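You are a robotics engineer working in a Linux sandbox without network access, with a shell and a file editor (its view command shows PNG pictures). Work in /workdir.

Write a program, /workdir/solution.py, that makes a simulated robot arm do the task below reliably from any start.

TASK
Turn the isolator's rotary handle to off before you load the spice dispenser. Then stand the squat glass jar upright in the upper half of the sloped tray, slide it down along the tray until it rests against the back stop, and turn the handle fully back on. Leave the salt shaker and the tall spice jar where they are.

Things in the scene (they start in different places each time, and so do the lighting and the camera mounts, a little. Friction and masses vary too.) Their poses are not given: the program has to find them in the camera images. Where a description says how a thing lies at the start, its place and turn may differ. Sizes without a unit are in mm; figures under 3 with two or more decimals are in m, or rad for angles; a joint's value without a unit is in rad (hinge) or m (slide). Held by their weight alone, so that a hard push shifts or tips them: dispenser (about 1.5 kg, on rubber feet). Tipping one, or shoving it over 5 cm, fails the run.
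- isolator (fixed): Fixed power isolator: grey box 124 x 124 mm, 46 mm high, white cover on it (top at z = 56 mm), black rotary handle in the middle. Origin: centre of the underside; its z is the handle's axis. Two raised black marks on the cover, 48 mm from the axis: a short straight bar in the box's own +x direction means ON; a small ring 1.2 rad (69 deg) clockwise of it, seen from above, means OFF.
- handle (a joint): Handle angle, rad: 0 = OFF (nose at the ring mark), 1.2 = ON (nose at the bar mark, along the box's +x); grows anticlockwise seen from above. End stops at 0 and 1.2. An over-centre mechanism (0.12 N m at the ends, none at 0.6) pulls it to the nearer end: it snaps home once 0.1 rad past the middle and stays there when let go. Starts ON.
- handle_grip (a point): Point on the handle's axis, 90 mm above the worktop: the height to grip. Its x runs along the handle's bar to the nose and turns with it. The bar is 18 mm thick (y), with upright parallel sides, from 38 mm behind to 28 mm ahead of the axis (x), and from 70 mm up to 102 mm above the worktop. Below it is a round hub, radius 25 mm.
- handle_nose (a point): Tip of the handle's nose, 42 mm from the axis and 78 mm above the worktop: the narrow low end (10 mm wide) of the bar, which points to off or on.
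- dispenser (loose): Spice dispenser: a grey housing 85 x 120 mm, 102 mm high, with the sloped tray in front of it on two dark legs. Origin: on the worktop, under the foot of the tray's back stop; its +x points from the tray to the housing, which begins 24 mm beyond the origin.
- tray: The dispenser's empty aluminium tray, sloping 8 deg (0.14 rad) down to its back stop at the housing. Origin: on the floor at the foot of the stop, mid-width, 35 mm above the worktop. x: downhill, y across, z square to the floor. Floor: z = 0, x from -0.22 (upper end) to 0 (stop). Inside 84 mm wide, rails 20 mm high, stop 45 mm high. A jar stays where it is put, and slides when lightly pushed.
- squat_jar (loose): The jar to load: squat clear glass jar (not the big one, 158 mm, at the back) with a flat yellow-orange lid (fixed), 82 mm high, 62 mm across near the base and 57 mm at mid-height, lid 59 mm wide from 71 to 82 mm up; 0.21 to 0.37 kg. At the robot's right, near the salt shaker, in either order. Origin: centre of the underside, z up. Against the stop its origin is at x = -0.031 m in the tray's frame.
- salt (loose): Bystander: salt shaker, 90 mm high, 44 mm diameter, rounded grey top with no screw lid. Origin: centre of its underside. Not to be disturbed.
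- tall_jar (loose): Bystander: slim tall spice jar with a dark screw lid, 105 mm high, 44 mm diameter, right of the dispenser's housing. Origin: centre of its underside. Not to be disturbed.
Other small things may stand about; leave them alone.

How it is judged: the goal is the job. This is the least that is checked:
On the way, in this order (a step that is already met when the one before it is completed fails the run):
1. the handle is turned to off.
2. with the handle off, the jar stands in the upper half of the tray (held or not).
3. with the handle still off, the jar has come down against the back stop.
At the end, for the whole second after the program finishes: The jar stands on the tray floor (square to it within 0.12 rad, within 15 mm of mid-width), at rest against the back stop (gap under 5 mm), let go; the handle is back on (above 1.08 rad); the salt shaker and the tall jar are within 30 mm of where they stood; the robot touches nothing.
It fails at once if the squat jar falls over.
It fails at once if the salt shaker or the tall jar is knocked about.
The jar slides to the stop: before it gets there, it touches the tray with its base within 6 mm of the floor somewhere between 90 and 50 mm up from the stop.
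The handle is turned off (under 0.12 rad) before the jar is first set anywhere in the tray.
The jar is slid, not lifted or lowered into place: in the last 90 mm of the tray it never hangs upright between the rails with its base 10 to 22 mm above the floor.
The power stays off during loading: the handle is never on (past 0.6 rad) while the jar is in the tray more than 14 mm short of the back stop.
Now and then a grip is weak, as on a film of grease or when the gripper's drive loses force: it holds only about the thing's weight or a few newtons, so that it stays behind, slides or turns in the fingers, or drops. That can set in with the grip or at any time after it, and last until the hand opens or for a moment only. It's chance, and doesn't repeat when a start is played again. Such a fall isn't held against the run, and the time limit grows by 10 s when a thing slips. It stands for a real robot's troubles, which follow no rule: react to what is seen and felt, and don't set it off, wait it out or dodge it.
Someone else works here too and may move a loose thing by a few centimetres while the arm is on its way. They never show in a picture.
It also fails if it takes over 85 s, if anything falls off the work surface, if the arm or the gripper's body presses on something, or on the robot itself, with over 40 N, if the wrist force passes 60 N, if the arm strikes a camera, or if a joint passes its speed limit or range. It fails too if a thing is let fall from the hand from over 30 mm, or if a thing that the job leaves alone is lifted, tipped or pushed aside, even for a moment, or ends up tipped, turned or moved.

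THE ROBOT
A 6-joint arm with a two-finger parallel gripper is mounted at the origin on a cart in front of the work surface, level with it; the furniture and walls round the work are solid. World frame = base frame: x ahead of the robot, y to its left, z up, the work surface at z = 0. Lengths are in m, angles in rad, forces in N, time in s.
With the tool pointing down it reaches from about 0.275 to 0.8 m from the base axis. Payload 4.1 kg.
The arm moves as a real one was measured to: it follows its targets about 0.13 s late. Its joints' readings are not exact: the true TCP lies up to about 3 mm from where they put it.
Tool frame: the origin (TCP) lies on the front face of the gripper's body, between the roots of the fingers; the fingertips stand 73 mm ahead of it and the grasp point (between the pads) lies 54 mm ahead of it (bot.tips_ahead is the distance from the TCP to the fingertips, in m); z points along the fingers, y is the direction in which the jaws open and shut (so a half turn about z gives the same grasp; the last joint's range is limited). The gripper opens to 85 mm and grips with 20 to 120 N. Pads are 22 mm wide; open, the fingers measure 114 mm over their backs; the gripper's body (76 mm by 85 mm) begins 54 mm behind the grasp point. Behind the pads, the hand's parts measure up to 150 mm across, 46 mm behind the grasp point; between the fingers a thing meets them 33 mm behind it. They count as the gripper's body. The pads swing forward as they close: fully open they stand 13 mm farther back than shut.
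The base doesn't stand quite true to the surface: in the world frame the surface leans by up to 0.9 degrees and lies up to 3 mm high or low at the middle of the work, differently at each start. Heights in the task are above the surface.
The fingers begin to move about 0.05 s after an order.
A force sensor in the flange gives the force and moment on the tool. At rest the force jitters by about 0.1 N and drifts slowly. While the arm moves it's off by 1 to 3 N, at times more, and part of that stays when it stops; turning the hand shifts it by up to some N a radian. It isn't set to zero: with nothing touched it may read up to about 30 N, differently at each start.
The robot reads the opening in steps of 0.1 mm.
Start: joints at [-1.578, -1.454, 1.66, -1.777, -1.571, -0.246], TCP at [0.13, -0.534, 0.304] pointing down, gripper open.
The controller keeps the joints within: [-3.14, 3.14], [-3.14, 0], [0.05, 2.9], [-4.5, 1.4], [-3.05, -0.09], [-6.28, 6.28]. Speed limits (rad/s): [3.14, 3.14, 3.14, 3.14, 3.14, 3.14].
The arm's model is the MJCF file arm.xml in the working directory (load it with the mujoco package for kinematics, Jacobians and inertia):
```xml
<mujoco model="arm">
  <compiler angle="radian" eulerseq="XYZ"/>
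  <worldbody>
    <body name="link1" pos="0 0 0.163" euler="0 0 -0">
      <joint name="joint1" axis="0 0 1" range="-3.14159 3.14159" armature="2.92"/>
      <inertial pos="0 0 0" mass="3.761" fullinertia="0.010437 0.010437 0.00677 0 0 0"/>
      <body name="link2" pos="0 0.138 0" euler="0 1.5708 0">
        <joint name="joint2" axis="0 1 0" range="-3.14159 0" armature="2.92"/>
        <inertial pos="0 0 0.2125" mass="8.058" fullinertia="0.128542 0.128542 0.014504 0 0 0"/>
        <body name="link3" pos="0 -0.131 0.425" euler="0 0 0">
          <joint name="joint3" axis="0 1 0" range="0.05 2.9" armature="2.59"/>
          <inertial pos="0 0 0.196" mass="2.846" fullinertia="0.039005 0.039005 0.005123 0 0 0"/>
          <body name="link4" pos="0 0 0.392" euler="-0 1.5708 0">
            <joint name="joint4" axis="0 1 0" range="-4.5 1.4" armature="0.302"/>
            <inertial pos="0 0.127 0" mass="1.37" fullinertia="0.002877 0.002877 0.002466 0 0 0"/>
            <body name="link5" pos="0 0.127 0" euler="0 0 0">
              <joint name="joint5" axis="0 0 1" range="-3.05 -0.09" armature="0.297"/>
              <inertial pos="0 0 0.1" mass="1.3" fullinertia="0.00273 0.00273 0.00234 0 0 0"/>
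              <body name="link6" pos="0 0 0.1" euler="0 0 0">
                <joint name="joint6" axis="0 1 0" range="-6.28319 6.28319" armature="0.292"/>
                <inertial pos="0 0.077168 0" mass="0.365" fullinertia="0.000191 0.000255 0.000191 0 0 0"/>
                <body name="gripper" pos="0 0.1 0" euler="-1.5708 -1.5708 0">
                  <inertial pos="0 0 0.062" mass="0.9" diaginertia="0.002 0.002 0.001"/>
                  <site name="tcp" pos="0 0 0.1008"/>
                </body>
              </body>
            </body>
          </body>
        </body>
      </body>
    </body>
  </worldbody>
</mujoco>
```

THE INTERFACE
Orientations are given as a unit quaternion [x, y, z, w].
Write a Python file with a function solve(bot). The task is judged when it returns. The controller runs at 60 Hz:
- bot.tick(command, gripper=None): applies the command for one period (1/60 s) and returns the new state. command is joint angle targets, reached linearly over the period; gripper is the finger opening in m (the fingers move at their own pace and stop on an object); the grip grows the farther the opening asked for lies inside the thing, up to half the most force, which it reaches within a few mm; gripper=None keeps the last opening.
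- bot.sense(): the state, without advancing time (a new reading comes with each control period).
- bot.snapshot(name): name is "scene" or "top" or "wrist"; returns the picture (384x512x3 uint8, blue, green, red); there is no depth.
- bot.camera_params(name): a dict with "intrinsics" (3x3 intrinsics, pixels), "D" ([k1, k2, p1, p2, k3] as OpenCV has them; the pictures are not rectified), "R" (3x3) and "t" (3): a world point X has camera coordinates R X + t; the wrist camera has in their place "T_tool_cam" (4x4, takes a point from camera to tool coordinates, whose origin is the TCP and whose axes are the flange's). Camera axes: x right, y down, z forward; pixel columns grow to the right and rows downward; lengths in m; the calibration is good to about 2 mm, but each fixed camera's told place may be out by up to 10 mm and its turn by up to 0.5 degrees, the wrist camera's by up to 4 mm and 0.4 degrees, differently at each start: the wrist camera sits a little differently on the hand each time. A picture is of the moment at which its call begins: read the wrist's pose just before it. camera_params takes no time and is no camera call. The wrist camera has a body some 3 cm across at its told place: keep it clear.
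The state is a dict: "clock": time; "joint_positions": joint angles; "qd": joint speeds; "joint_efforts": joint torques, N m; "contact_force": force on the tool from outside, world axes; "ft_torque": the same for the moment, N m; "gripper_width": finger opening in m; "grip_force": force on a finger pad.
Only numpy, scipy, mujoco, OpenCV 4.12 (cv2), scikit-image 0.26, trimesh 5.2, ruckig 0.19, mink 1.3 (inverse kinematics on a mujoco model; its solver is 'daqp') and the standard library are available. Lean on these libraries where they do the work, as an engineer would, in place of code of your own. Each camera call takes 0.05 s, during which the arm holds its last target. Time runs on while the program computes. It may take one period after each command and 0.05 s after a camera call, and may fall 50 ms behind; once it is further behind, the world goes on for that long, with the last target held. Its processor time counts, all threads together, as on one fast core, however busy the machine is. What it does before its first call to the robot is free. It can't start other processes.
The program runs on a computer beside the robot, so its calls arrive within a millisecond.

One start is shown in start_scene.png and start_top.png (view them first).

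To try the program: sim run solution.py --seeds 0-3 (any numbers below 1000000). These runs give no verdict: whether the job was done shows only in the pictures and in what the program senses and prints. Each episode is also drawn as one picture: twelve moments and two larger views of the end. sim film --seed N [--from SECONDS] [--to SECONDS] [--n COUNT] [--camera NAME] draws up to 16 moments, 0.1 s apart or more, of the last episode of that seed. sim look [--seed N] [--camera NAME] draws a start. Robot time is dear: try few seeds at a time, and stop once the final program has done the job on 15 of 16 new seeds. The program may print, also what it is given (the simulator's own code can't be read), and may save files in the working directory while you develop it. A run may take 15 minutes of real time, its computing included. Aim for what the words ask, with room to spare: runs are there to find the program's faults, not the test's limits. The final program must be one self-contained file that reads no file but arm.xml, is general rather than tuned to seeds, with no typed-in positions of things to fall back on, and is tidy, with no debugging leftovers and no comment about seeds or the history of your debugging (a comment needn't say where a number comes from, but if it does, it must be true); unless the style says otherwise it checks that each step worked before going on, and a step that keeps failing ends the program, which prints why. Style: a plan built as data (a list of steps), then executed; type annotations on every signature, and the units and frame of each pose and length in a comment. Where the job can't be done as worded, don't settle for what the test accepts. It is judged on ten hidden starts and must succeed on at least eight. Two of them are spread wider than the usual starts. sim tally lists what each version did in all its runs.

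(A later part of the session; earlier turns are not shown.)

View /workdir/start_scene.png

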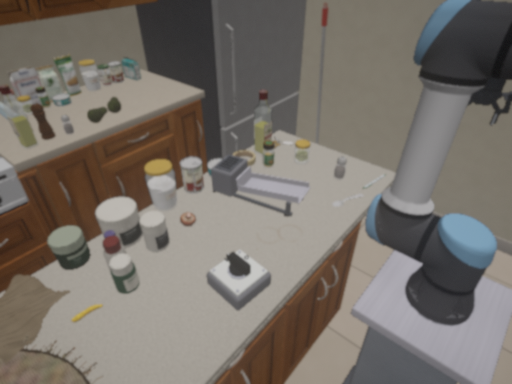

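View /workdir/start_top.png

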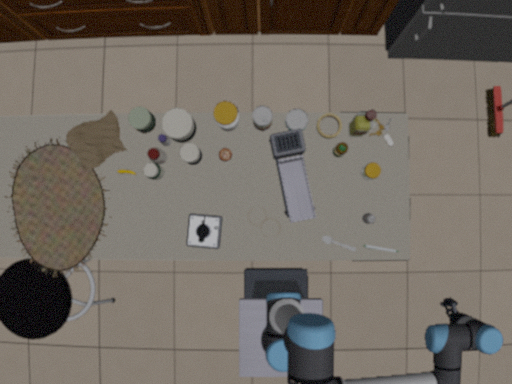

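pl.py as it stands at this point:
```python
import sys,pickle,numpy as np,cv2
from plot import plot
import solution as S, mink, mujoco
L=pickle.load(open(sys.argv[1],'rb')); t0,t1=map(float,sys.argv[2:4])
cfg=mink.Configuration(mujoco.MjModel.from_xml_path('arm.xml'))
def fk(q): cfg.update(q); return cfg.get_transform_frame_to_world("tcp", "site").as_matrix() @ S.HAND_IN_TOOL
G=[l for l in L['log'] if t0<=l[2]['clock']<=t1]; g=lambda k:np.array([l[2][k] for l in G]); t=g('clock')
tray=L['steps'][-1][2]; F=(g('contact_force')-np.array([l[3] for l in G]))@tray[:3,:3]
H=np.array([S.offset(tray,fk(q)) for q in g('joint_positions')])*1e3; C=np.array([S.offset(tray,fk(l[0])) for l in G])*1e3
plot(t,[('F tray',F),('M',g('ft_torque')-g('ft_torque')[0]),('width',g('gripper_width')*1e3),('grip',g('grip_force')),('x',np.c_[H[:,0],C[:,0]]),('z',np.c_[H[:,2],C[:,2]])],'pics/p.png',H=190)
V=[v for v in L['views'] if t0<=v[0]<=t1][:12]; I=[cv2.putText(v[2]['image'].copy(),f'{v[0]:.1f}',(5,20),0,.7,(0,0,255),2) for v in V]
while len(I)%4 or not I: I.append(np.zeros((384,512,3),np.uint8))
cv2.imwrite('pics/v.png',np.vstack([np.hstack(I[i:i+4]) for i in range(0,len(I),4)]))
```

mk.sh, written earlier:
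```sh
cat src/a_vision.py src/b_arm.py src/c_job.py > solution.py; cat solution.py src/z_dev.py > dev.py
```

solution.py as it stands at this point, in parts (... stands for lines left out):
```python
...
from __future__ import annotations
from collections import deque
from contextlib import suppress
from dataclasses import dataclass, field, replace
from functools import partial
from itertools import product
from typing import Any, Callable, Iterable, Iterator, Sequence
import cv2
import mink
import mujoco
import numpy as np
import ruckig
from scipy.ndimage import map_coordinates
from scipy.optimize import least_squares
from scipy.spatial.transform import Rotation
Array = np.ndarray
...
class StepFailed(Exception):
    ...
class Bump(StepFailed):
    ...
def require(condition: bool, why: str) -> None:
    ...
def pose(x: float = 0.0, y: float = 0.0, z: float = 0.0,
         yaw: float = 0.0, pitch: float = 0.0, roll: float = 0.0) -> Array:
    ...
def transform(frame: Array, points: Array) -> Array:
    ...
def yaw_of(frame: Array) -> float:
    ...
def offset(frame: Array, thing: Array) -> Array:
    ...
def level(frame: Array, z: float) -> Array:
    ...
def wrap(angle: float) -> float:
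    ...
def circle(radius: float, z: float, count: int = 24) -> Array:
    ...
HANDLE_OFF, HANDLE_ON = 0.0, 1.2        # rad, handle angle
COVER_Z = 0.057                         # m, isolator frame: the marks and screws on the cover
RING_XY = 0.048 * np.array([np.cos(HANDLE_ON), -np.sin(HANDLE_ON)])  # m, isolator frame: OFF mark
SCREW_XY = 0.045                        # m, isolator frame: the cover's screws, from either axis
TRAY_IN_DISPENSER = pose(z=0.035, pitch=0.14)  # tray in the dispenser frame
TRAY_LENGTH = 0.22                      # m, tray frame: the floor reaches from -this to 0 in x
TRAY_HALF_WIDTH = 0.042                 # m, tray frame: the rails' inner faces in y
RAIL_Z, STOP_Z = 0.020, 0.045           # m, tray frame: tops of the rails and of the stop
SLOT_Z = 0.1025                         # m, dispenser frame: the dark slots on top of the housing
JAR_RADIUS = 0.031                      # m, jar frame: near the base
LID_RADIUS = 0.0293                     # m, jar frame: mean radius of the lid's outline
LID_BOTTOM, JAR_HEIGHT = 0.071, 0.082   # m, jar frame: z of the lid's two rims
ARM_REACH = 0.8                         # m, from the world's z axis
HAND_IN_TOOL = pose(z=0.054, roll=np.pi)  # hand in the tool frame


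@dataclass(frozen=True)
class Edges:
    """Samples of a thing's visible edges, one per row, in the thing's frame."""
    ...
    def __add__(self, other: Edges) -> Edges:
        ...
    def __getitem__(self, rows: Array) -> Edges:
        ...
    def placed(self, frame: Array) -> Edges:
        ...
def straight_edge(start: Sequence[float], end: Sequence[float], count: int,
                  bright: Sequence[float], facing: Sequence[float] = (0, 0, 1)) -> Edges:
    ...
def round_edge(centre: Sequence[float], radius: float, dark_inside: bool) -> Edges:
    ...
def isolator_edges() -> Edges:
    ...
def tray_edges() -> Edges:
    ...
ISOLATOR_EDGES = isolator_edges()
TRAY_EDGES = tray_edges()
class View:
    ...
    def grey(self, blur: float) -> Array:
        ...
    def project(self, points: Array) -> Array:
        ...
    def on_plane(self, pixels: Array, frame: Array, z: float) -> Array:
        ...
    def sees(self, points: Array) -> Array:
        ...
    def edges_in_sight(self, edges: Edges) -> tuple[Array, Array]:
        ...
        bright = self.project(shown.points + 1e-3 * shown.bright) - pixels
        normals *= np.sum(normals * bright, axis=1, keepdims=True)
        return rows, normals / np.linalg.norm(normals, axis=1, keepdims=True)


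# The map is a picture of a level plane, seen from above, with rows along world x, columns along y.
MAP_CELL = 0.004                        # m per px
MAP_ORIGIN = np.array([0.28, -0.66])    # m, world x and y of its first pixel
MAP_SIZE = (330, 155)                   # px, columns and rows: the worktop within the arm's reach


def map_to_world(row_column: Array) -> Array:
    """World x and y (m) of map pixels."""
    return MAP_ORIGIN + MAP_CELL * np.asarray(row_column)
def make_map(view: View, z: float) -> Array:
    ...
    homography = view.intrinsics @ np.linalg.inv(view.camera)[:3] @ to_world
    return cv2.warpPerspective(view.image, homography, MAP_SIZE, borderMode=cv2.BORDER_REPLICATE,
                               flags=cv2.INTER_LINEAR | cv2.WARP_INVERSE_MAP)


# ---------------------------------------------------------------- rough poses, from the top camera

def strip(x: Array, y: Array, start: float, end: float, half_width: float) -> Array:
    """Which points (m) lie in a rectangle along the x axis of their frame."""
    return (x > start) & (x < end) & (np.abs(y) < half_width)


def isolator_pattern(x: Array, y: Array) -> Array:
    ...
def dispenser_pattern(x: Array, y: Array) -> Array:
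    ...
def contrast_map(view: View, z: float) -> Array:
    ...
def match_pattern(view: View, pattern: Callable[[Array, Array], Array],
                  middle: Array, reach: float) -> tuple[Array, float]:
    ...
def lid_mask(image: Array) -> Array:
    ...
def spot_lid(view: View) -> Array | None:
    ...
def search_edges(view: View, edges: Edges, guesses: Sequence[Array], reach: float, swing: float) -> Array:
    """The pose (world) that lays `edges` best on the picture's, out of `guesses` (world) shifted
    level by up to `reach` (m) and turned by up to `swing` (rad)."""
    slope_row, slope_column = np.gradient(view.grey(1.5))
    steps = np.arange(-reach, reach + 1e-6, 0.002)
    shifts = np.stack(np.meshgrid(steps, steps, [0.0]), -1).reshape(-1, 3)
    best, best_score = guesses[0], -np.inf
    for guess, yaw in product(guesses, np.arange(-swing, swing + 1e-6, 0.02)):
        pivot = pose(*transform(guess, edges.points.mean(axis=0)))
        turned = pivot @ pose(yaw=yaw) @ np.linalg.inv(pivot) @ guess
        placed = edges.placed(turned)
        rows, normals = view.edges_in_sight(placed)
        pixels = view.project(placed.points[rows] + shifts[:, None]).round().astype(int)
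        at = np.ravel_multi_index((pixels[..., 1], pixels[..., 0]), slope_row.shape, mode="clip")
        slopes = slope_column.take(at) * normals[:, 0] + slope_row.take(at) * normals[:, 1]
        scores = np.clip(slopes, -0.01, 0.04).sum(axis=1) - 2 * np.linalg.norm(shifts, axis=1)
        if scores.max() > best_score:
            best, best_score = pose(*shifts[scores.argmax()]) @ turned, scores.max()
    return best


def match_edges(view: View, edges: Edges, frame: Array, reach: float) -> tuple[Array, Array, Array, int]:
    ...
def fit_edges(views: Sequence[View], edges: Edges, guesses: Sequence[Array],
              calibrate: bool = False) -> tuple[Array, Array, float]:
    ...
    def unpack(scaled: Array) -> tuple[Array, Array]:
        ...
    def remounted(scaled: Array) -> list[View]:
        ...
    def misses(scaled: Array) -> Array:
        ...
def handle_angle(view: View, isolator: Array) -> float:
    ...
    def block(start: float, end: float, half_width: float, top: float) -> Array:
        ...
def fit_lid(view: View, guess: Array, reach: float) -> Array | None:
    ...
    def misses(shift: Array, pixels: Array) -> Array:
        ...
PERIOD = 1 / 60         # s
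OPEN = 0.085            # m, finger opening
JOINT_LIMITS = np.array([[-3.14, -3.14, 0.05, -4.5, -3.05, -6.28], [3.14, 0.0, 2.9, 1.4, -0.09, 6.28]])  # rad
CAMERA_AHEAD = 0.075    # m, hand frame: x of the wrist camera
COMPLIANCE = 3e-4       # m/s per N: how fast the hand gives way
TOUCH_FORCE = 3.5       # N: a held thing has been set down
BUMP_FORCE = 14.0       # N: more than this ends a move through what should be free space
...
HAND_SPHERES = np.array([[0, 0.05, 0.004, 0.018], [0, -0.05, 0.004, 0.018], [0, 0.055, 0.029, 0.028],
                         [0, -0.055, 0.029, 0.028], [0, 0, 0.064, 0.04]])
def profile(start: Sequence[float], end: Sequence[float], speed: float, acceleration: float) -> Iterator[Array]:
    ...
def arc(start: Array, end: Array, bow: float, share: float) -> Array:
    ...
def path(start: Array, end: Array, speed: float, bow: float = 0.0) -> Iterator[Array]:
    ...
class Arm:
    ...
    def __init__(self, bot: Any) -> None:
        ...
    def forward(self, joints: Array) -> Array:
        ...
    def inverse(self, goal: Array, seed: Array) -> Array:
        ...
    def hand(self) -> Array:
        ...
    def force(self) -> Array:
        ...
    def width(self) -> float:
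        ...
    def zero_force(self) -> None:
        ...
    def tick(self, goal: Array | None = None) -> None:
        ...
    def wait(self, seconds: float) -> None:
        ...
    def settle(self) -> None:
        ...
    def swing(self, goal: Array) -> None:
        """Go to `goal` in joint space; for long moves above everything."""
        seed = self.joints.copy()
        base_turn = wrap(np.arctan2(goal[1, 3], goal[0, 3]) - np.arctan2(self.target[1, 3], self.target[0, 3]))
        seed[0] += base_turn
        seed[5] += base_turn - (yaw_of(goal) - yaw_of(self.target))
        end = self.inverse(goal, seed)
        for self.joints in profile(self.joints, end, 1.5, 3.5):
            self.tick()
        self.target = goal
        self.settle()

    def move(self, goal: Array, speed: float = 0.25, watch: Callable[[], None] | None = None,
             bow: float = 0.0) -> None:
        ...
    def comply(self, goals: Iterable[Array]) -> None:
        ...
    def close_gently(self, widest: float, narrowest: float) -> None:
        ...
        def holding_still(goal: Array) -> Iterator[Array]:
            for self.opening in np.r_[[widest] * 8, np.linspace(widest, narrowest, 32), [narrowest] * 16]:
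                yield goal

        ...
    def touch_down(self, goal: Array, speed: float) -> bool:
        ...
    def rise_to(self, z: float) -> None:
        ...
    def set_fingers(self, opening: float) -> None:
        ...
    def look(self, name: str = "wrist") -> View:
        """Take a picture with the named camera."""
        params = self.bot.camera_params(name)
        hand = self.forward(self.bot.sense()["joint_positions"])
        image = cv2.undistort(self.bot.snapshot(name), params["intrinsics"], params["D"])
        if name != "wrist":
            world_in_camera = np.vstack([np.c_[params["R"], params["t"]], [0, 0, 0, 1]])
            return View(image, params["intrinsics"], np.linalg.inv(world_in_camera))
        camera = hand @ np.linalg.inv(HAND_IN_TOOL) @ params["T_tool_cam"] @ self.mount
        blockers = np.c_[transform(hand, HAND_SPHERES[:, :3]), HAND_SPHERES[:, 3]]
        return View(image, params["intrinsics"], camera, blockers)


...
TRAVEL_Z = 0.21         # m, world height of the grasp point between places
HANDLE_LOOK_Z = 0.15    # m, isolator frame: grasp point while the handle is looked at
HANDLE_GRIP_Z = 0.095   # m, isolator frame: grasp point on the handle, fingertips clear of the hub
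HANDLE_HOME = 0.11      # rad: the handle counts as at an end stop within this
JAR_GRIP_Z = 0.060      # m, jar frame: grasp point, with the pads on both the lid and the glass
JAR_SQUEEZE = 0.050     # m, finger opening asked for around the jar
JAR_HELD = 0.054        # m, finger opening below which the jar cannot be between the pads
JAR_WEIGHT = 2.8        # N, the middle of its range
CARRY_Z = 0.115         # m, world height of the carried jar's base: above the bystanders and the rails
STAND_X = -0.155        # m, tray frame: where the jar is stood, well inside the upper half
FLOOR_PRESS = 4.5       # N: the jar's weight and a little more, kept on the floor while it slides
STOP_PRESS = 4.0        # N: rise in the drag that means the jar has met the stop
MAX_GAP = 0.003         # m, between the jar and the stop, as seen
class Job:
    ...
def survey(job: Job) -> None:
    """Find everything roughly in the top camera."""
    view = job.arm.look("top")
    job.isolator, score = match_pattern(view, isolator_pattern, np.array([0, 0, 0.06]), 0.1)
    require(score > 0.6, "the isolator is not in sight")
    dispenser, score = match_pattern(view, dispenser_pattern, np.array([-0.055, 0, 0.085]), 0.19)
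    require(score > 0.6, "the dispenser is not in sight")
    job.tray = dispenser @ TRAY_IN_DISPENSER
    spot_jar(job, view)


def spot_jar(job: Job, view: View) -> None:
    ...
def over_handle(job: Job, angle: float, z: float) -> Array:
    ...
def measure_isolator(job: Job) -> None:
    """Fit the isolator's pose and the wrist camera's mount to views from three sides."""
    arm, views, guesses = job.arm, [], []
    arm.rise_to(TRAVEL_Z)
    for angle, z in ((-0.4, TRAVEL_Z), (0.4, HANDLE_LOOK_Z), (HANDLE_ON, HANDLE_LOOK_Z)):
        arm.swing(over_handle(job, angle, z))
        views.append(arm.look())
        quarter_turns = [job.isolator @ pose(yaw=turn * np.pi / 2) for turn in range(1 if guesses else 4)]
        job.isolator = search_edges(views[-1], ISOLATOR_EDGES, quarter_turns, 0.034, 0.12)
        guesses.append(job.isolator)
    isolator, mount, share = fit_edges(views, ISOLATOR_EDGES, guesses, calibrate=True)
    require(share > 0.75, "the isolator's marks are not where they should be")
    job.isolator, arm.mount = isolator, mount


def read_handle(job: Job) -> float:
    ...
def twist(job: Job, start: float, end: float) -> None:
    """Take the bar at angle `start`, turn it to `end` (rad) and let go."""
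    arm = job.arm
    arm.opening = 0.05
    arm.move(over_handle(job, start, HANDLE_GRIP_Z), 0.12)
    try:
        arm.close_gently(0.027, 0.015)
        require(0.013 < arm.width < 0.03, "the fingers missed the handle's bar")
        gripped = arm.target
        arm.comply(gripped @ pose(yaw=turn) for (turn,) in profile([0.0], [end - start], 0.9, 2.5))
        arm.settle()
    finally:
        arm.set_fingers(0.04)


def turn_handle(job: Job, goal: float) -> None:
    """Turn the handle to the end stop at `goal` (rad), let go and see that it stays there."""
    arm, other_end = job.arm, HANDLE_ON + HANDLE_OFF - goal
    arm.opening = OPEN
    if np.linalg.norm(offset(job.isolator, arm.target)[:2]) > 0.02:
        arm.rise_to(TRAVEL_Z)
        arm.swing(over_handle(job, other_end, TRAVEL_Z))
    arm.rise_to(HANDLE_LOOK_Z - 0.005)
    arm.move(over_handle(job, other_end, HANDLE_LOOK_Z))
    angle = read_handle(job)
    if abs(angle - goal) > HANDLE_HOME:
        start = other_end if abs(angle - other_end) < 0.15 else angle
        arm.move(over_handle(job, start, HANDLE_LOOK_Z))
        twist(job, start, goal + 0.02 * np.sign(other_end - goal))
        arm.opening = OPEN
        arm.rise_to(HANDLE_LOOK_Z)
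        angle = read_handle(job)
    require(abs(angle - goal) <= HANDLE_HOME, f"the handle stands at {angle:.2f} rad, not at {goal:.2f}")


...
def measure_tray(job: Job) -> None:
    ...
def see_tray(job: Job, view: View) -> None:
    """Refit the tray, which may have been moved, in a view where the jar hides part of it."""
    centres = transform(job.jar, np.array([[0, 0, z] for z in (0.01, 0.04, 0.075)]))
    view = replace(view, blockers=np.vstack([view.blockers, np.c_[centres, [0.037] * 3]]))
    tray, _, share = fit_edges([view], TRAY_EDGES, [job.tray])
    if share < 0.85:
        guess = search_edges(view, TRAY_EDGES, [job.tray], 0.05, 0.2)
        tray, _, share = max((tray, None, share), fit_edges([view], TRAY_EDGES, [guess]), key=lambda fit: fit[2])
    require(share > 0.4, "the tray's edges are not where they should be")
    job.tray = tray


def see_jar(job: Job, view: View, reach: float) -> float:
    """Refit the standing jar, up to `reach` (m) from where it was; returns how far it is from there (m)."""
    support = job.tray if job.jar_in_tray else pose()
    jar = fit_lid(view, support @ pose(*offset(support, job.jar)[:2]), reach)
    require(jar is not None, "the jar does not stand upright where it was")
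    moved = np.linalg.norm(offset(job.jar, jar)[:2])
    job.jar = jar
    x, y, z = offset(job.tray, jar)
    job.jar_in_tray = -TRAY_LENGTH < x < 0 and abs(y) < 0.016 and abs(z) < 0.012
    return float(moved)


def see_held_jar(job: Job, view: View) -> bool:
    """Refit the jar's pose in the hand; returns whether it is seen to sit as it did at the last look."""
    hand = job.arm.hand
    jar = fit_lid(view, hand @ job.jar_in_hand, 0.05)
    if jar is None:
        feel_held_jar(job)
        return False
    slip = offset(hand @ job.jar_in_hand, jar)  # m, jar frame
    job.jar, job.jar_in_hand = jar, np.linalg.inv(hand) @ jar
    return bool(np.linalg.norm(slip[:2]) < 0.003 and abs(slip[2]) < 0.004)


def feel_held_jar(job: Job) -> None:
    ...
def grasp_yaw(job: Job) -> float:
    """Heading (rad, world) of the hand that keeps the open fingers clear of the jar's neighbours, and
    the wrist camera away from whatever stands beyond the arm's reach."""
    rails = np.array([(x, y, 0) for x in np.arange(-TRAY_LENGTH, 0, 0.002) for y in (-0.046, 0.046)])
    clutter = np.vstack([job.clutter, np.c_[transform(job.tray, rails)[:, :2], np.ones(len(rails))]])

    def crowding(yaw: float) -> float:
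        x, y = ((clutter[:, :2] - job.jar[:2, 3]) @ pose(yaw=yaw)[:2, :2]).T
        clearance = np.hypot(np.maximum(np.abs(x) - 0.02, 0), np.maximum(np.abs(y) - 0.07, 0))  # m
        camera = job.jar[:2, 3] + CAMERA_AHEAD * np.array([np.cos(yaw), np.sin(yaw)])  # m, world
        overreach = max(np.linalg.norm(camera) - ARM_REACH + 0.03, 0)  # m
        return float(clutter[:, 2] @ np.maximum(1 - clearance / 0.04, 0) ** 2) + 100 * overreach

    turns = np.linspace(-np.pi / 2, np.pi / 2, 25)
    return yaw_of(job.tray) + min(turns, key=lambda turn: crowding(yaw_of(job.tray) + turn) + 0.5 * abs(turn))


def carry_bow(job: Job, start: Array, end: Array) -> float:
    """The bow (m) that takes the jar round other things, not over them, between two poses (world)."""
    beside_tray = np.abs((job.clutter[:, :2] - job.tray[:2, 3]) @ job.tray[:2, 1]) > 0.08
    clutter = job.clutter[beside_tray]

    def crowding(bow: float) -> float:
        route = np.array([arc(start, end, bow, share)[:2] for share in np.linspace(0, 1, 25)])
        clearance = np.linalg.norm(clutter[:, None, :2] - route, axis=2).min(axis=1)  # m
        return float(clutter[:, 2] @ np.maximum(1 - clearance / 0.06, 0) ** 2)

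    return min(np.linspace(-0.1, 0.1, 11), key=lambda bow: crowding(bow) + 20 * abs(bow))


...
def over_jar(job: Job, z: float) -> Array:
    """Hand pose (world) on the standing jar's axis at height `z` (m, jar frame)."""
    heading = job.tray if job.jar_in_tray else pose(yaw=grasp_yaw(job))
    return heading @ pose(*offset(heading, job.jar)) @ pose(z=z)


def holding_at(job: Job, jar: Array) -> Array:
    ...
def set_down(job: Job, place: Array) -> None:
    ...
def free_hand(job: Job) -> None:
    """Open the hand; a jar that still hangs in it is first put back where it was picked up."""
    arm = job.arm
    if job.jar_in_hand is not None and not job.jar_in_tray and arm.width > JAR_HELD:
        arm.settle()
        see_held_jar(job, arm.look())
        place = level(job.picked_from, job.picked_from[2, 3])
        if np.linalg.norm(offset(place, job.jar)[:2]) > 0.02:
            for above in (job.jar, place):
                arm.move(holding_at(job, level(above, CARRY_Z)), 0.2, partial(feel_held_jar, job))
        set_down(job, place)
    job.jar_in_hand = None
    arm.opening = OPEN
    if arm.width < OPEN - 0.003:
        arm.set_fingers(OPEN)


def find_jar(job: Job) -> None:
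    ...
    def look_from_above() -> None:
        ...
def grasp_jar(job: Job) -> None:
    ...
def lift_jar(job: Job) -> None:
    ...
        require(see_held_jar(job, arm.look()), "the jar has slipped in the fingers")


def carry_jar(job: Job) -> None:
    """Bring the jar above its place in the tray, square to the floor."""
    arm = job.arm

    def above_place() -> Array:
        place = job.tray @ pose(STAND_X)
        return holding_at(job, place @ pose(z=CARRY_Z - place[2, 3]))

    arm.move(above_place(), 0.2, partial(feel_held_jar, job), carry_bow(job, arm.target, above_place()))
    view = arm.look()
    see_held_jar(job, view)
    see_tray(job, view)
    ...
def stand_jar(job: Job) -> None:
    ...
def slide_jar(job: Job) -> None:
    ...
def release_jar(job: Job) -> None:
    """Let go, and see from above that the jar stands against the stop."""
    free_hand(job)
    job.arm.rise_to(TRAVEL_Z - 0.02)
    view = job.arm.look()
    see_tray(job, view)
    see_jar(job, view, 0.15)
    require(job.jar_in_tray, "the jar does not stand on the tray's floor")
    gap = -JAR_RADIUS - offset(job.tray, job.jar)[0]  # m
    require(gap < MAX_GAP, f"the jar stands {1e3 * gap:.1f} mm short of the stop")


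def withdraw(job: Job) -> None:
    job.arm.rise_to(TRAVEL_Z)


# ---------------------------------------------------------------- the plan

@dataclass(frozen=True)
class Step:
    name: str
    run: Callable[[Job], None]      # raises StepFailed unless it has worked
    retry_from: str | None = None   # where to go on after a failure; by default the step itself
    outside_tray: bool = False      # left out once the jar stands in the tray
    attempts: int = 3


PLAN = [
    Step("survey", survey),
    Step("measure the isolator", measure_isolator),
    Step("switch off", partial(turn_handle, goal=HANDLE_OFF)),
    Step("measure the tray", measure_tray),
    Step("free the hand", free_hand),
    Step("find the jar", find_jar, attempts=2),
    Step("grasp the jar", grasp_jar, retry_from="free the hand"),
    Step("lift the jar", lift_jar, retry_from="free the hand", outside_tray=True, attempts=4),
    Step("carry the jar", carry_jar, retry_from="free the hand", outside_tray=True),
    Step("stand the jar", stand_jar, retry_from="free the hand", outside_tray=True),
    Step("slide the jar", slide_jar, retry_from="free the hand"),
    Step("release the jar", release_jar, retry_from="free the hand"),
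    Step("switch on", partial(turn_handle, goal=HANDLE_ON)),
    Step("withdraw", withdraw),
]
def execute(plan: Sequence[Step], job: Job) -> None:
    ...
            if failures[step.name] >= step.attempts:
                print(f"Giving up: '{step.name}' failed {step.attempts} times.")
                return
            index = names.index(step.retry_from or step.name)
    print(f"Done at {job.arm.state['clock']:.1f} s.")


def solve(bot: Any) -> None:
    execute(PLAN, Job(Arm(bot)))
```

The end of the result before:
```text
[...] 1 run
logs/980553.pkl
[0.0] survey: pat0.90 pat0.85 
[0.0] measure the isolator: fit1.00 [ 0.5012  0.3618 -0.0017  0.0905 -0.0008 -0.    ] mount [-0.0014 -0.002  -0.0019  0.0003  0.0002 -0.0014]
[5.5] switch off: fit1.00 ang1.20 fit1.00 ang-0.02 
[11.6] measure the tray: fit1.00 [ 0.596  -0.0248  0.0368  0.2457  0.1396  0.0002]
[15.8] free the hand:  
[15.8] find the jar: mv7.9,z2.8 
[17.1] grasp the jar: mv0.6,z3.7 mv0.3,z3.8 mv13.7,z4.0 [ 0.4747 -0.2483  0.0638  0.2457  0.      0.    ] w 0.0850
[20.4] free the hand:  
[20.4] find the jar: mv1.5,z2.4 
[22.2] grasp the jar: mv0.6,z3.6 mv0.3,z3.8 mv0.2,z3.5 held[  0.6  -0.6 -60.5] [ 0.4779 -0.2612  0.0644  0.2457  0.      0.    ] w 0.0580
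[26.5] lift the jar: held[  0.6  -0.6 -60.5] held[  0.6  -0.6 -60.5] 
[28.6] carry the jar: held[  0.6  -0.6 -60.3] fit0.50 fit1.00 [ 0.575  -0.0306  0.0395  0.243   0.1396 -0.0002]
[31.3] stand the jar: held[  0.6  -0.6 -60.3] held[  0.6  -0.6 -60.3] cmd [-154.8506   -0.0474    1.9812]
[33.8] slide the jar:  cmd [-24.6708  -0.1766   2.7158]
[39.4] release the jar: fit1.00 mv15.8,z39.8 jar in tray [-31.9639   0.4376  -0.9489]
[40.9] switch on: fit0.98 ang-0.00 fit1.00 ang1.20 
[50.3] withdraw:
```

```bash
cd /workdir; python pl.py logs/980553.pkl 30 42; python - <<'E'
import pickle,numpy as np
from solution import *
L=pickle.load(open('logs/980553.pkl','rb'))
for s in L['steps'][3:]: print(s[1],s[2][:3,3].round(4),s[3][:3,3].round(4))
E
```

View /workdir/pics/v.png

View /workdir/pics/p.png

```text
measure the tray [ 0.596  -0.0248  0.0368] [ 0.48   -0.2616  0.    ]
free the hand [ 0.596  -0.0248  0.0368] [ 0.48   -0.2616  0.    ]
find the jar [ 0.596  -0.0248  0.0368] [ 0.4793 -0.2695  0.0028]
grasp the jar [ 0.596  -0.0248  0.0368] [ 0.4785 -0.2615  0.004 ]
free the hand [ 0.596  -0.0248  0.0368] [ 0.4785 -0.2615  0.004 ]
find the jar [ 0.596  -0.0248  0.0368] [ 0.477  -0.2612  0.0024]
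grasp the jar [ 0.596  -0.0248  0.0368] [ 0.4789 -0.2619  0.0041]
lift the jar [ 0.596  -0.0248  0.0368] [ 0.4786 -0.2616  0.1147]
carry the jar [ 0.575  -0.0306  0.0395] [ 0.4349 -0.0652  0.1143]
stand the jar [ 0.575  -0.0306  0.0395] [ 0.4264 -0.0674  0.063 ]
slide the jar [ 0.575  -0.0306  0.0395] [ 0.5516 -0.0365  0.0456]
release the jar [ 0.5969 -0.0244  0.0363] [ 0.566  -0.0318  0.0398]
switch on [ 0.5969 -0.0244  0.0363] [ 0.566  -0.0318  0.0398]
withdraw [ 0.5969 -0.0244  0.0363] [ 0.566  -0.0318  0.0398]
```

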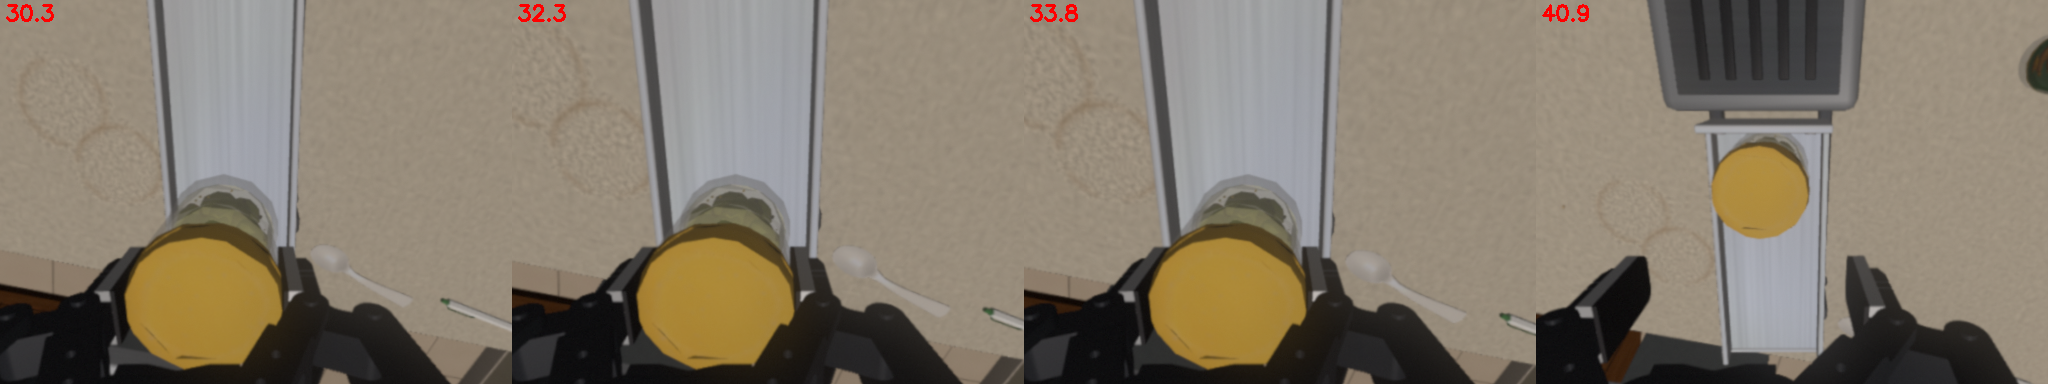

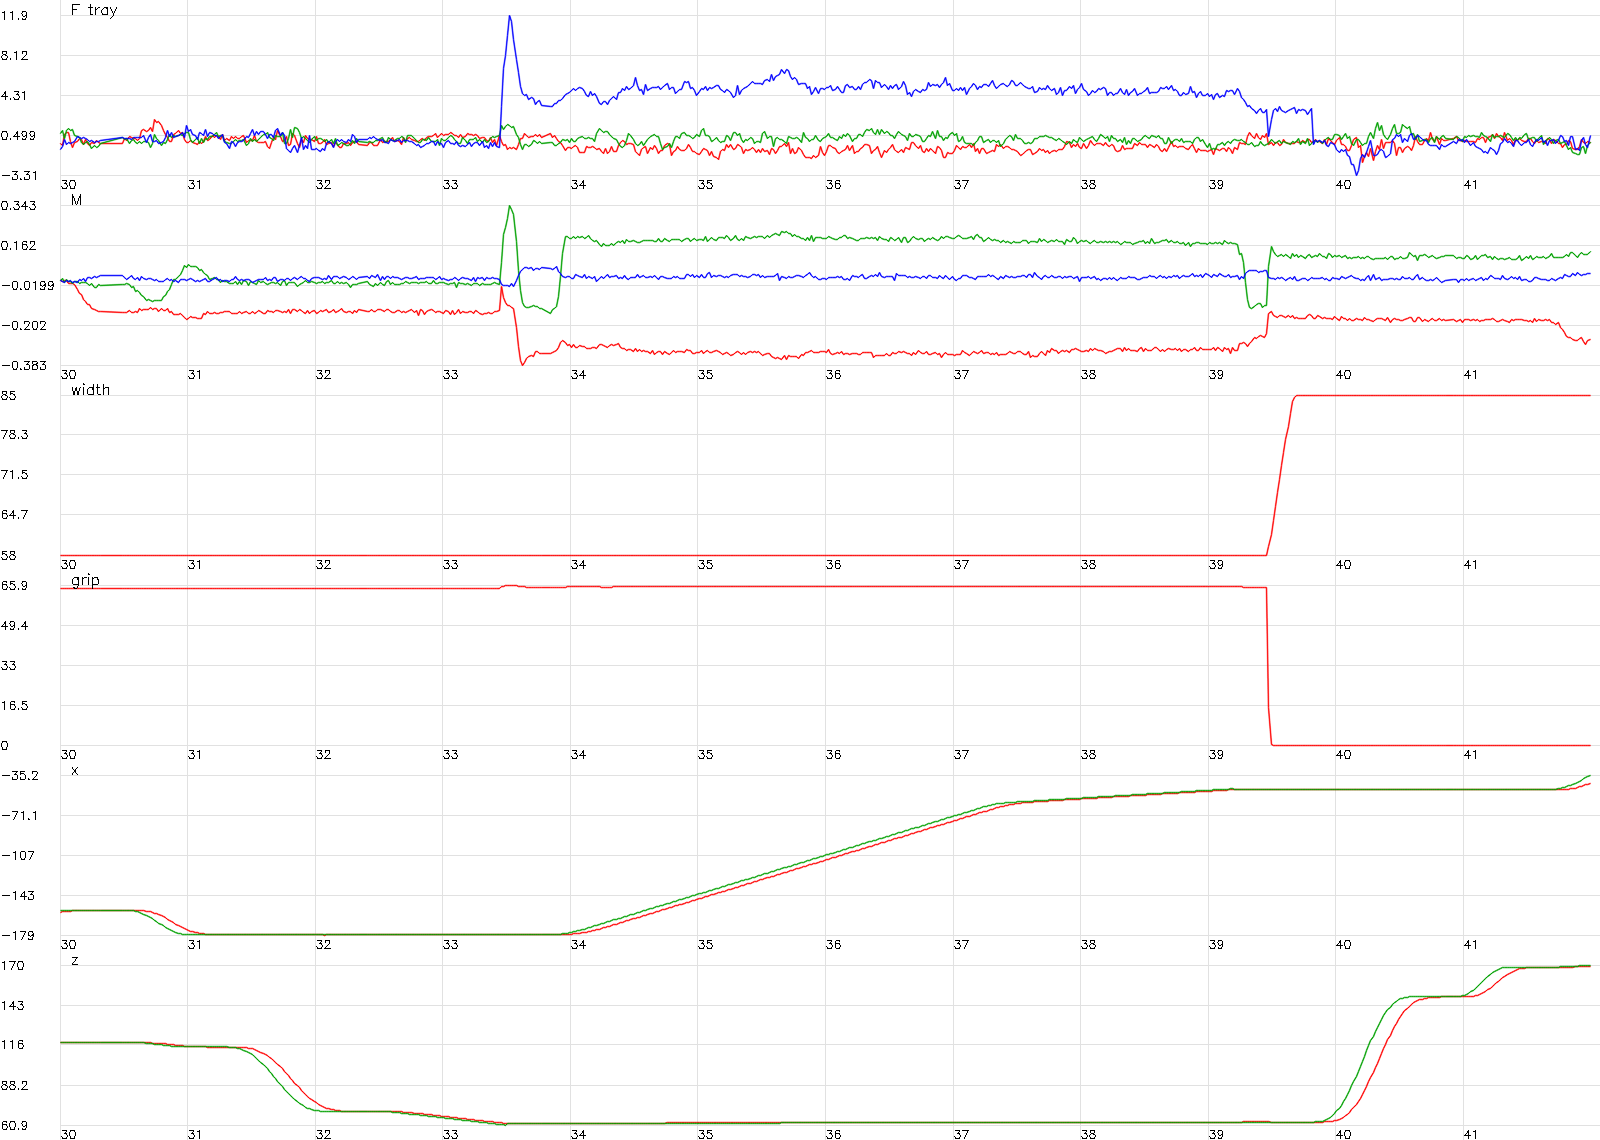

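```bash
cd /workdir; python - <<'E'
def rep(a,b):
    global s
    assert a in s,a; s=s.replace(a,b)
s=open('src/c_job.py').read()
rep('''    require(abs(angle - goal) <= HANDLE_HOME, f"the handle stands at {angle:.2f} rad, not at {goal:.2f}")
''','''    require(abs(angle - goal) <= HANDLE_HOME, f"the handle stands at {angle:.2f} rad, not at {goal:.2f}")
    print(f"The handle is seen at {angle:.2f} rad.")
''')
rep('''mm short of the stop")
''','''mm short of the stop")
    print(f"The jar is seen {1e3 * gap:.1f} mm from the stop and {1e3 * y:.1f} mm off mid-width.")
''')
rep('''    gap = -JAR_RADIUS - offset(job.tray, job.jar)[0]  # m
''','''    x, y, _ = offset(job.tray, job.jar)  # m, tray frame
    gap = -JAR_RADIUS - x
''')
rep('''        tray, _, share = max((tray, None, share), fit_edges([view], TRAY_EDGES, [guess]), key=lambda fit: fit[2])
''','''        moved_tray, _, moved_share = fit_edges([view], TRAY_EDGES, [guess])
        if moved_share > share:
            tray, share = moved_tray, moved_share
''')
rep("def withdraw(job: Job) -> None:\n",'def withdraw(job: Job) -> None:\n    """Leave the hand clear of everything."""\n')
rep("class Step:\n",'class Step:\n    """One entry of the plan."""\n')
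rep("def solve(bot: Any) -> None:\n",'def solve(bot: Any) -> None:\n    """Do the job with the given robot."""\n')
rep("    arm.opening = 0.05\n","    arm.opening = 0.05  # m\n")
rep("(HANDLE_ON, HANDLE_LOOK_Z)):\n","(HANDLE_ON, HANDLE_LOOK_Z)):  # rad, m\n")
rep('''    """Find everything roughly in the top camera."""
    view = job.arm.look("top")
''','''    """Find everything roughly in the top camera."""
    view = job.arm.look("top")
''')
rep("match_pattern(view, isolator_pattern, np.array([0, 0, 0.06]), 0.1)","match_pattern(view, isolator_pattern, ISOLATOR_MIDDLE, 0.1)")
rep("np.array([-0.055, 0, 0.085]), 0.19)","DISPENSER_MIDDLE, 0.19)")
rep('''    centres = transform(job.jar, np.array([[0, 0, z] for z in (0.01, 0.04, 0.075)]))
    view = replace(view, blockers=np.vstack([view.blockers, np.c_[centres, [0.037] * 3]]))
''','''    view = view.blocked_by(JAR_SPHERES, job.jar)
''')
rep('''    rails = np.array([(x, y, 0) for x in np.arange(-TRAY_LENGTH, 0, 0.002) for y in (-0.046, 0.046)])
''','''    rails = np.array(list(product(np.arange(-TRAY_LENGTH, 0, 0.002), (-0.046, 0.046), [0])))  # m, tray frame
''')
rep("x, y = ((clutter[:, :2] - job.jar[:2, 3]) @ pose(yaw=yaw)[:2, :2]).T\n","x, y = ((clutter[:, :2] - job.jar[:2, 3]) @ pose(yaw=yaw)[:2, :2]).T  # m, hand frame\n")
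rep("@ job.tray[:2, 1]) > 0.08\n","@ job.tray[:2, 1]) > 0.08  # m, tray frame y\n")
rep("place = level(job.picked_from, job.picked_from[2, 3])\n","place = level(job.picked_from, job.picked_from[2, 3])  # world\n")
rep("place = job.tray @ pose(STAND_X)\n","place = job.tray @ pose(STAND_X)  # world\n")
rep("    x, y, z = offset(job.tray, jar)\n","    x, y, z = offset(job.tray, jar)  # m, tray frame\n")
rep("        gripped = arm.target\n","        gripped = arm.target  # world\n")
rep("    support = job.tray if job.jar_in_tray else pose()\n","    support = job.tray if job.jar_in_tray else pose()  # world\n")
rep("pose(yaw=grasp_yaw(job))\n","pose(yaw=grasp_yaw(job))  # world\n")
rep("    hand = job.arm.hand\n","    hand = job.arm.hand  # world\n")
rep("    def above_place() -> Array:\n",'    def above_place() -> Array:\n        """Hand pose (world)."""\n')
open('src/c_job.py','w').write(s)
s=open('src/b_arm.py').read()
rep('''        blockers = np.c_[transform(hand, HAND_SPHERES[:, :3]), HAND_SPHERES[:, 3]]
        return View(image, params["intrinsics"], camera, blockers)
''','''        return View(image, params["intrinsics"], camera).blocked_by(HAND_SPHERES, hand)
''')
rep('''            for self.opening in np.r_[[widest] * 8, np.linspace(widest, narrowest, 32), [narrowest] * 16]:
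''','''            for opening in np.r_[[widest] * 8, np.linspace(widest, narrowest, 32), [narrowest] * 16]:
                self.opening = opening
''')
rep('''        for self.joints in profile(self.joints, end, 1.5, 3.5):
''','''        for joints in profile(self.joints, end, 1.5, 3.5):  # rad/s, rad/s^2
            self.joints = joints
''')
open('src/b_arm.py','w').write(s)
s=open('src/a_vision.py').read()
rep('''    def sees(''','''    def blocked_by(self, spheres: Array, frame: Array) -> View:
        """This view with more blockers: rows of x, y, z, r (m) in `frame` (world)."""
        placed = np.c_[transform(frame, spheres[:, :3]), spheres[:, 3]]
        return replace(self, blockers=np.vstack([self.blockers, placed]))

    def sees(''')
rep("ARM_REACH =","JAR_SPHERES = np.array([[0, 0, z, 0.037] for z in (0.01, 0.04, 0.075)])  # x, y, z, r (m, jar frame): cover it\nARM_REACH =")
rep("def strip(","ISOLATOR_MIDDLE = np.array([0, 0, 0.06])         # m, isolator frame: middle of its pattern\nDISPENSER_MIDDLE = np.array([-0.055, 0, 0.085])  # m, dispenser frame: middle of its pattern\n\n\ndef strip(")
rep("MAP_ORIGIN = np.array([0.28, -0.66])    # m, world x and y of its first pixel","MAP_ORIGIN = np.array([0.28, -0.66])    # m, world x and y of its first pixel, just clear of the cart")
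rep("    steps = np.arange(-reach, reach + 1e-6, 0.002)\n","    steps = np.arange(-reach, reach + 1e-6, 0.002)  # m, world x or y\n")
open('src/a_vision.py','w').write(s)
E
sh mk.sh; awk 'length>115' solution.py; wc -l solution.py; python - <<'E'
import ast,re
src=open('/workdir/solution.py').read(); t=ast.parse(src)
for n in ast.walk(t):
    if isinstance(n,ast.FunctionDef):
        if n.returns is None or any(a.annotation is None and a.arg!='self' for a in n.args.args): print('unannotated',n.name)
        if len(re.findall(r'\b'+n.name+r'\b',src))<2: print('unused',n.name)
    if isinstance(n,ast.Name) and n.id.isupper() and len(re.findall(r'\b'+n.id+r'\b',src))<2: print('unused',n.id)
E
sed -n '/^# -* the arm/,/^# -* the job/p' solution.py
time sim run solution.py --seeds 1000-1007 | grep -v -e printed | sed 's/peaks (.*limit)//'
```

```text
1077 solution.py
unused solve
unused __add__
unused __getitem__
unused __init__
# ---------------------------------------------------------------- the arm

PERIOD = 1 / 60         # s
OPEN = 0.085            # m, finger opening
JOINT_LIMITS = np.array([[-3.14, -3.14, 0.05, -4.5, -3.05, -6.28], [3.14, 0.0, 2.9, 1.4, -0.09, 6.28]])  # rad
CAMERA_AHEAD = 0.075    # m, hand frame: x of the wrist camera
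COMPLIANCE = 3e-4       # m/s per N: how fast the hand gives way
TOUCH_FORCE = 3.5       # N: a held thing has been set down
BUMP_FORCE = 14.0       # N: more than this ends a move through what should be free space
# Spheres x, y, z, r (m, hand frame) that cover the fingers and the palm.
HAND_SPHERES = np.array([[0, 0.05, 0.004, 0.018], [0, -0.05, 0.004, 0.018], [0, 0.055, 0.029, 0.028],
                         [0, -0.055, 0.029, 0.028], [0, 0, 0.064, 0.04]])


def profile(start: Sequence[float], end: Sequence[float], speed: float, acceleration: float) -> Iterator[Array]:
    """Smooth rest-to-rest positions, one per period; the limits are in their unit per s and per s^2."""
    count = len(start)
    request, trajectory = ruckig.InputParameter(count), ruckig.Trajectory(count)
    request.current_position, request.target_position = list(start), list(end)
    request.max_velocity, request.max_acceleration = [speed] * count, [acceleration] * count
    request.max_jerk = [8 * acceleration] * count
    request.synchronization = ruckig.Synchronization.Phase
    ruckig.Ruckig(count).calculate(request, trajectory)
    for time in np.arange(PERIOD, trajectory.duration + PERIOD, PERIOD):
        yield np.array(trajectory.at_time(min(time, trajectory.duration))[0])


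def arc(start: Array, end: Array, bow: float, share: float) -> Array:
    """The point (m, world) a `share` of the way between two poses (world), bowed to the left by `bow` (m)."""
    shift = end[:3, 3] - start[:3, 3]
    left = np.array([-shift[1], shift[0], 0]) / max(np.linalg.norm(shift[:2]), 1e-6)
    return start[:3, 3] + share * shift + bow * np.sin(np.pi * share) * left


def path(start: Array, end: Array, speed: float, bow: float = 0.0) -> Iterator[Array]:
    """Poses (world), one per period, at up to `speed` (m/s); straight unless given a `bow` (m)."""
    shift = end[:3, 3] - start[:3, 3]
    turn = Rotation.from_matrix(end[:3, :3] @ start[:3, :3].T).as_rotvec()
    length = max(np.linalg.norm([*shift, 2 * bow]), 0.15 * np.linalg.norm(turn), 1e-5)  # m; 1 rad as 0.15 m
    for (travelled,) in profile([0.0], [length], speed, max(0.3, 3 * speed)):
        step = start.copy()
        step[:3, :3] = Rotation.from_rotvec(turn * travelled / length).as_matrix() @ start[:3, :3]
        step[:3, 3] = arc(start, end, bow, travelled / length)
        yield step


class Arm:
    """Motion, force and pictures. Every pose here is the hand's, in the world frame."""

    def __init__(self, bot: Any) -> None:
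        self.bot = bot
        self.model = mink.Configuration(mujoco.MjModel.from_xml_path("arm.xml"))
        self.task = mink.FrameTask("tcp", "site", position_cost=1.0, orientation_cost=0.3)
        self.state = bot.sense()
        self.joints = np.array(self.state["joint_positions"])   # rad, last commanded
        self.target = self.forward(self.joints)                 # last commanded
        self.home = self.target                                 # out of the top camera's way
        self.opening = OPEN                                     # m, last commanded
        self.forces = deque([self.state["contact_force"]], maxlen=10)  # N, world, latest readings
        self.force_zero = self.forces[0]                        # N, world
        self.mount = np.eye(4)                                  # true wrist camera in the told one's frame

    def forward(self, joints: Array) -> Array:
        """The pose at the given joint angles (rad)."""
        self.model.update(joints)
        return self.model.get_transform_frame_to_world("tcp", "site").as_matrix() @ HAND_IN_TOOL

    def inverse(self, goal: Array, seed: Array) -> Array:
        """Joint angles (rad) near `seed` that give the pose `goal`."""
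        self.model.update(seed)
        self.task.set_target(mink.SE3.from_matrix(goal @ np.linalg.inv(HAND_IN_TOOL)))
        for _ in range(60):
            step = mink.solve_ik(self.model, [self.task], 1.0, "daqp", damping=1e-6, limits=[])
            size = np.abs(step).max()
            self.model.integrate_inplace(step * 0.3 / max(size, 0.3), 1.0)
            if size < 1e-3:
                break
        joints = self.model.q
        within_limits = np.all((joints > JOINT_LIMITS[0] + 0.02) & (joints < JOINT_LIMITS[1] - 0.02))
        require(size < 1e-3 and within_limits, f"the point {goal[:3, 3].round(3)} is out of reach")
        return joints

    @property
    def hand(self) -> Array:
        """The pose as the joints read it."""
        return self.forward(self.state["joint_positions"])

    @property
    def force(self) -> Array:
        """Smoothed force (N, world) on the hand since it was last zeroed."""
        return np.mean(list(self.forces)[-4:], axis=0) - self.force_zero

    @property
    def width(self) -> float:
        """Finger opening (m) as read."""
        return self.state["gripper_width"]

    def zero_force(self) -> None:
        self.force_zero = np.mean(self.forces, axis=0)

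    def tick(self, goal: Array | None = None) -> None:
        """Run one period, commanding the pose `goal` or else the last joint angles."""
        if goal is not None:
            self.joints, self.target = self.inverse(goal, self.joints), goal
        self.state = self.bot.tick(self.joints, gripper=self.opening)
        self.forces.append(self.state["contact_force"])

    def wait(self, seconds: float) -> None:
        for _ in range(round(seconds / PERIOD)):
            self.tick()

    def settle(self) -> None:
        """Wait for the arm to catch up with its command."""
        for _ in range(40):
            self.tick()
            if np.abs(self.state["joint_positions"] - self.joints).max() < 4e-4:
                break

    def swing(self, goal: Array) -> None:
        """Go to `goal` in joint space; for long moves above everything."""
        seed = self.joints.copy()
        base_turn = wrap(np.arctan2(goal[1, 3], goal[0, 3]) - np.arctan2(self.target[1, 3], self.target[0, 3]))
        seed[0] += base_turn
        seed[5] += base_turn - (yaw_of(goal) - yaw_of(self.target))
        end = self.inverse(goal, seed)
        for joints in profile(self.joints, end, 1.5, 3.5):  # rad/s, rad/s^2
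            self.joints = joints
            self.tick()
        self.target = goal
        self.settle()

    def move(self, goal: Array, speed: float = 0.25, watch: Callable[[], None] | None = None,
             bow: float = 0.0) -> None:
        """Follow a `path` to `goal` at up to `speed` (m/s), calling `watch` every period; back off at a bump."""
        self.zero_force()
        passed = [self.target]
        for step in path(self.target, goal, speed, bow):
            self.tick(step)
            passed.append(step)
            if watch is not None:
                watch()
            if np.linalg.norm(self.force) > BUMP_FORCE:
                self.tick(self.hand)
                for back in path(self.target, passed[max(len(passed) - 24, 0)], 0.6):
                    self.tick(back)
                self.settle()
                raise Bump("the hand bumped into something")
        self.settle()

    def comply(self, goals: Iterable[Array]) -> None:
        """Command `goals`, one per period, giving way to any force beyond a light touch."""
        give = np.zeros(3)  # m, world
        for goal in goals:
            give += COMPLIANCE * PERIOD * (self.force - np.clip(self.force, -2.0, 2.0))
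            self.tick(pose(*give) @ goal)
            require(np.linalg.norm(self.force) < 35, "the hand meets too much resistance")

    def close_gently(self, widest: float, narrowest: float) -> None:
        """Close slowly between two openings (m), letting the hand centre itself on what it meets."""
        def holding_still(goal: Array) -> Iterator[Array]:
            for opening in np.r_[[widest] * 8, np.linspace(widest, narrowest, 32), [narrowest] * 16]:
                self.opening = opening
                yield goal

        self.wait(0.1)
        self.zero_force()
        self.comply(holding_still(self.target))

    def touch_down(self, goal: Array, speed: float) -> bool:
        """Creep towards `goal`, down the fingers, at `speed` (m/s) until something bears on the hand."""
        self.wait(0.1)
        self.zero_force()
        for step in path(self.target, goal, speed):
            self.tick(step)
            if self.force @ goal[:3, 2] > TOUCH_FORCE:
                self.tick(self.hand)
                return True
        return False

    def rise_to(self, z: float) -> None:
        """Go up along the fingers until the grasp point is at world height `z` (m), unless it is higher."""
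        if self.target[2, 3] < z - 0.002:
            self.move(self.target @ pose(z=(z - self.target[2, 3]) / self.target[2, 2]))

    def set_fingers(self, opening: float) -> None:
        """Ask for `opening` (m) and wait until the fingers stop."""
        self.opening = opening
        widths = deque(maxlen=8)
        for _ in range(120):
            self.tick()
            widths.append(self.width)
            if len(widths) == widths.maxlen and np.ptp(widths) < 3e-4:
                break

    def look(self, name: str = "wrist") -> View:
        """Take a picture with the named camera."""
        params = self.bot.camera_params(name)
        hand = self.forward(self.bot.sense()["joint_positions"])
        image = cv2.undistort(self.bot.snapshot(name), params["intrinsics"], params["D"])
        if name != "wrist":
            world_in_camera = np.vstack([np.c_[params["R"], params["t"]], [0, 0, 0, 1]])
            return View(image, params["intrinsics"], np.linalg.inv(world_in_camera))
        camera = hand @ np.linalg.inv(HAND_IN_TOOL) @ params["T_tool_cam"] @ self.mount
        return View(image, params["intrinsics"], camera).blocked_by(HAND_SPHERES, hand)


# ---------------------------------------------------------------- the job
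seed 1000: ran (46.41 s, 0.66 s of it while the program computed)
  : {'wrist_N': 9.84, 'joint_speed': 0.47}; upsets: ['squat_jar was moved 30 mm at 0.9 s']
    The handle is seen at -0.02 rad.
    The jar is seen 0.3 mm from the stop and -0.7 mm off mid-width.
    The handle is seen at 1.22 rad.
    Done at 45.1 s.
seed 1001: ran (47.04 s, 0.69 s of it while the program computed)
  : {'wrist_N': 9.89, 'joint_speed': 0.47}; upsets: ['squat_jar was moved 31 mm at 16.9 s']
    The handle is seen at -0.00 rad.
    The jar is seen -0.4 mm from the stop and 0.6 mm off mid-width.
    The handle is seen at 1.18 rad.
    Done at 45.7 s.
seed 1002: ran (47.04 s, 0.64 s of it while the program computed)
  : {'wrist_N': 6.64, 'joint_speed': 0.47}
    The handle is seen at -0.02 rad.
    The jar is seen -0.1 mm from the stop and -0.5 mm off mid-width.
    The handle is seen at 1.20 rad.
    Done at 45.7 s.
seed 1003: ran (47.1 s, 0.65 s of it while the program computed)
  : {'wrist_N': 11.35, 'joint_speed': 0.53}; upsets: ['squat_jar was moved 34 mm at 1.1 s']
    The handle is seen at -0.02 rad.
    The jar is seen 1.4 mm from the stop and 0.3 mm off mid-width.
    The handle is seen at 1.18 rad.
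    Done at 45.8 s.
seed 1004: ran (47.23 s, 0.7 s of it while the program computed)
  : {'wrist_N': 9.7, 'joint_speed': 0.48}; upsets: ['squat_jar was moved 32 mm at 0.9 s']
    The handle is seen at -0.00 rad.
    The jar is seen -0.3 mm from the stop and 0.3 mm off mid-width.
    The handle is seen at 1.22 rad.
    Done at 45.9 s.
seed 1005: ran (48.03 s, 0.73 s of it while the program computed)
  : {'wrist_N': 9.17, 'joint_speed': 0.47}
    The handle is seen at -0.02 rad.
    The jar is seen 0.2 mm from the stop and 0.1 mm off mid-width.
    The handle is seen at 1.20 rad.
    Done at 46.7 s.
seed 1006: ran (46.91 s, 0.54 s of it while the program computed)
  : {'wrist_N': 10.98, 'joint_speed': 0.47}; upsets: ['squat_jar was moved 27 mm at 1.3 s']
    The handle is seen at -0.02 rad.
    The jar is seen 0.2 mm from the stop and -0.5 mm off mid-width.
    The handle is seen at 1.18 rad.
    Done at 45.6 s.
seed 1007: ran (48.14 s, 0.64 s of it while the program computed)
  : {'wrist_N': 9.37, 'joint_speed': 0.47}; upsets: ['squat_jar was moved 19 mm at 0.9 s']
    The handle is seen at -0.02 rad.
    The jar is seen 0.6 mm from the stop and -1.1 mm off mid-width.
    The handle is seen at 1.18 rad.
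    Done at 46.8 s.
seed 1000 drawn, picture: /workdir/pics/film_83_1000.png
seed 1001 drawn, picture: /workdir/pics/film_83_1001.png
seed 1002 drawn, picture: /workdir/pics/film_83_1002.png
seed 1003 drawn, picture: /workdir/pics/film_83_1003.png
seed 1004 drawn, picture: /workdir/pics/film_83_1004.png
seed 1005 drawn, picture: /workdir/pics/film_83_1005.png
seed 1006 drawn, picture: /workdir/pics/film_83_1006.png
seed 1007 drawn, picture: /workdir/pics/film_83_1007.png
8 run

real	2m55.793s
user	0m0.031s
sys	0m0.018s
```

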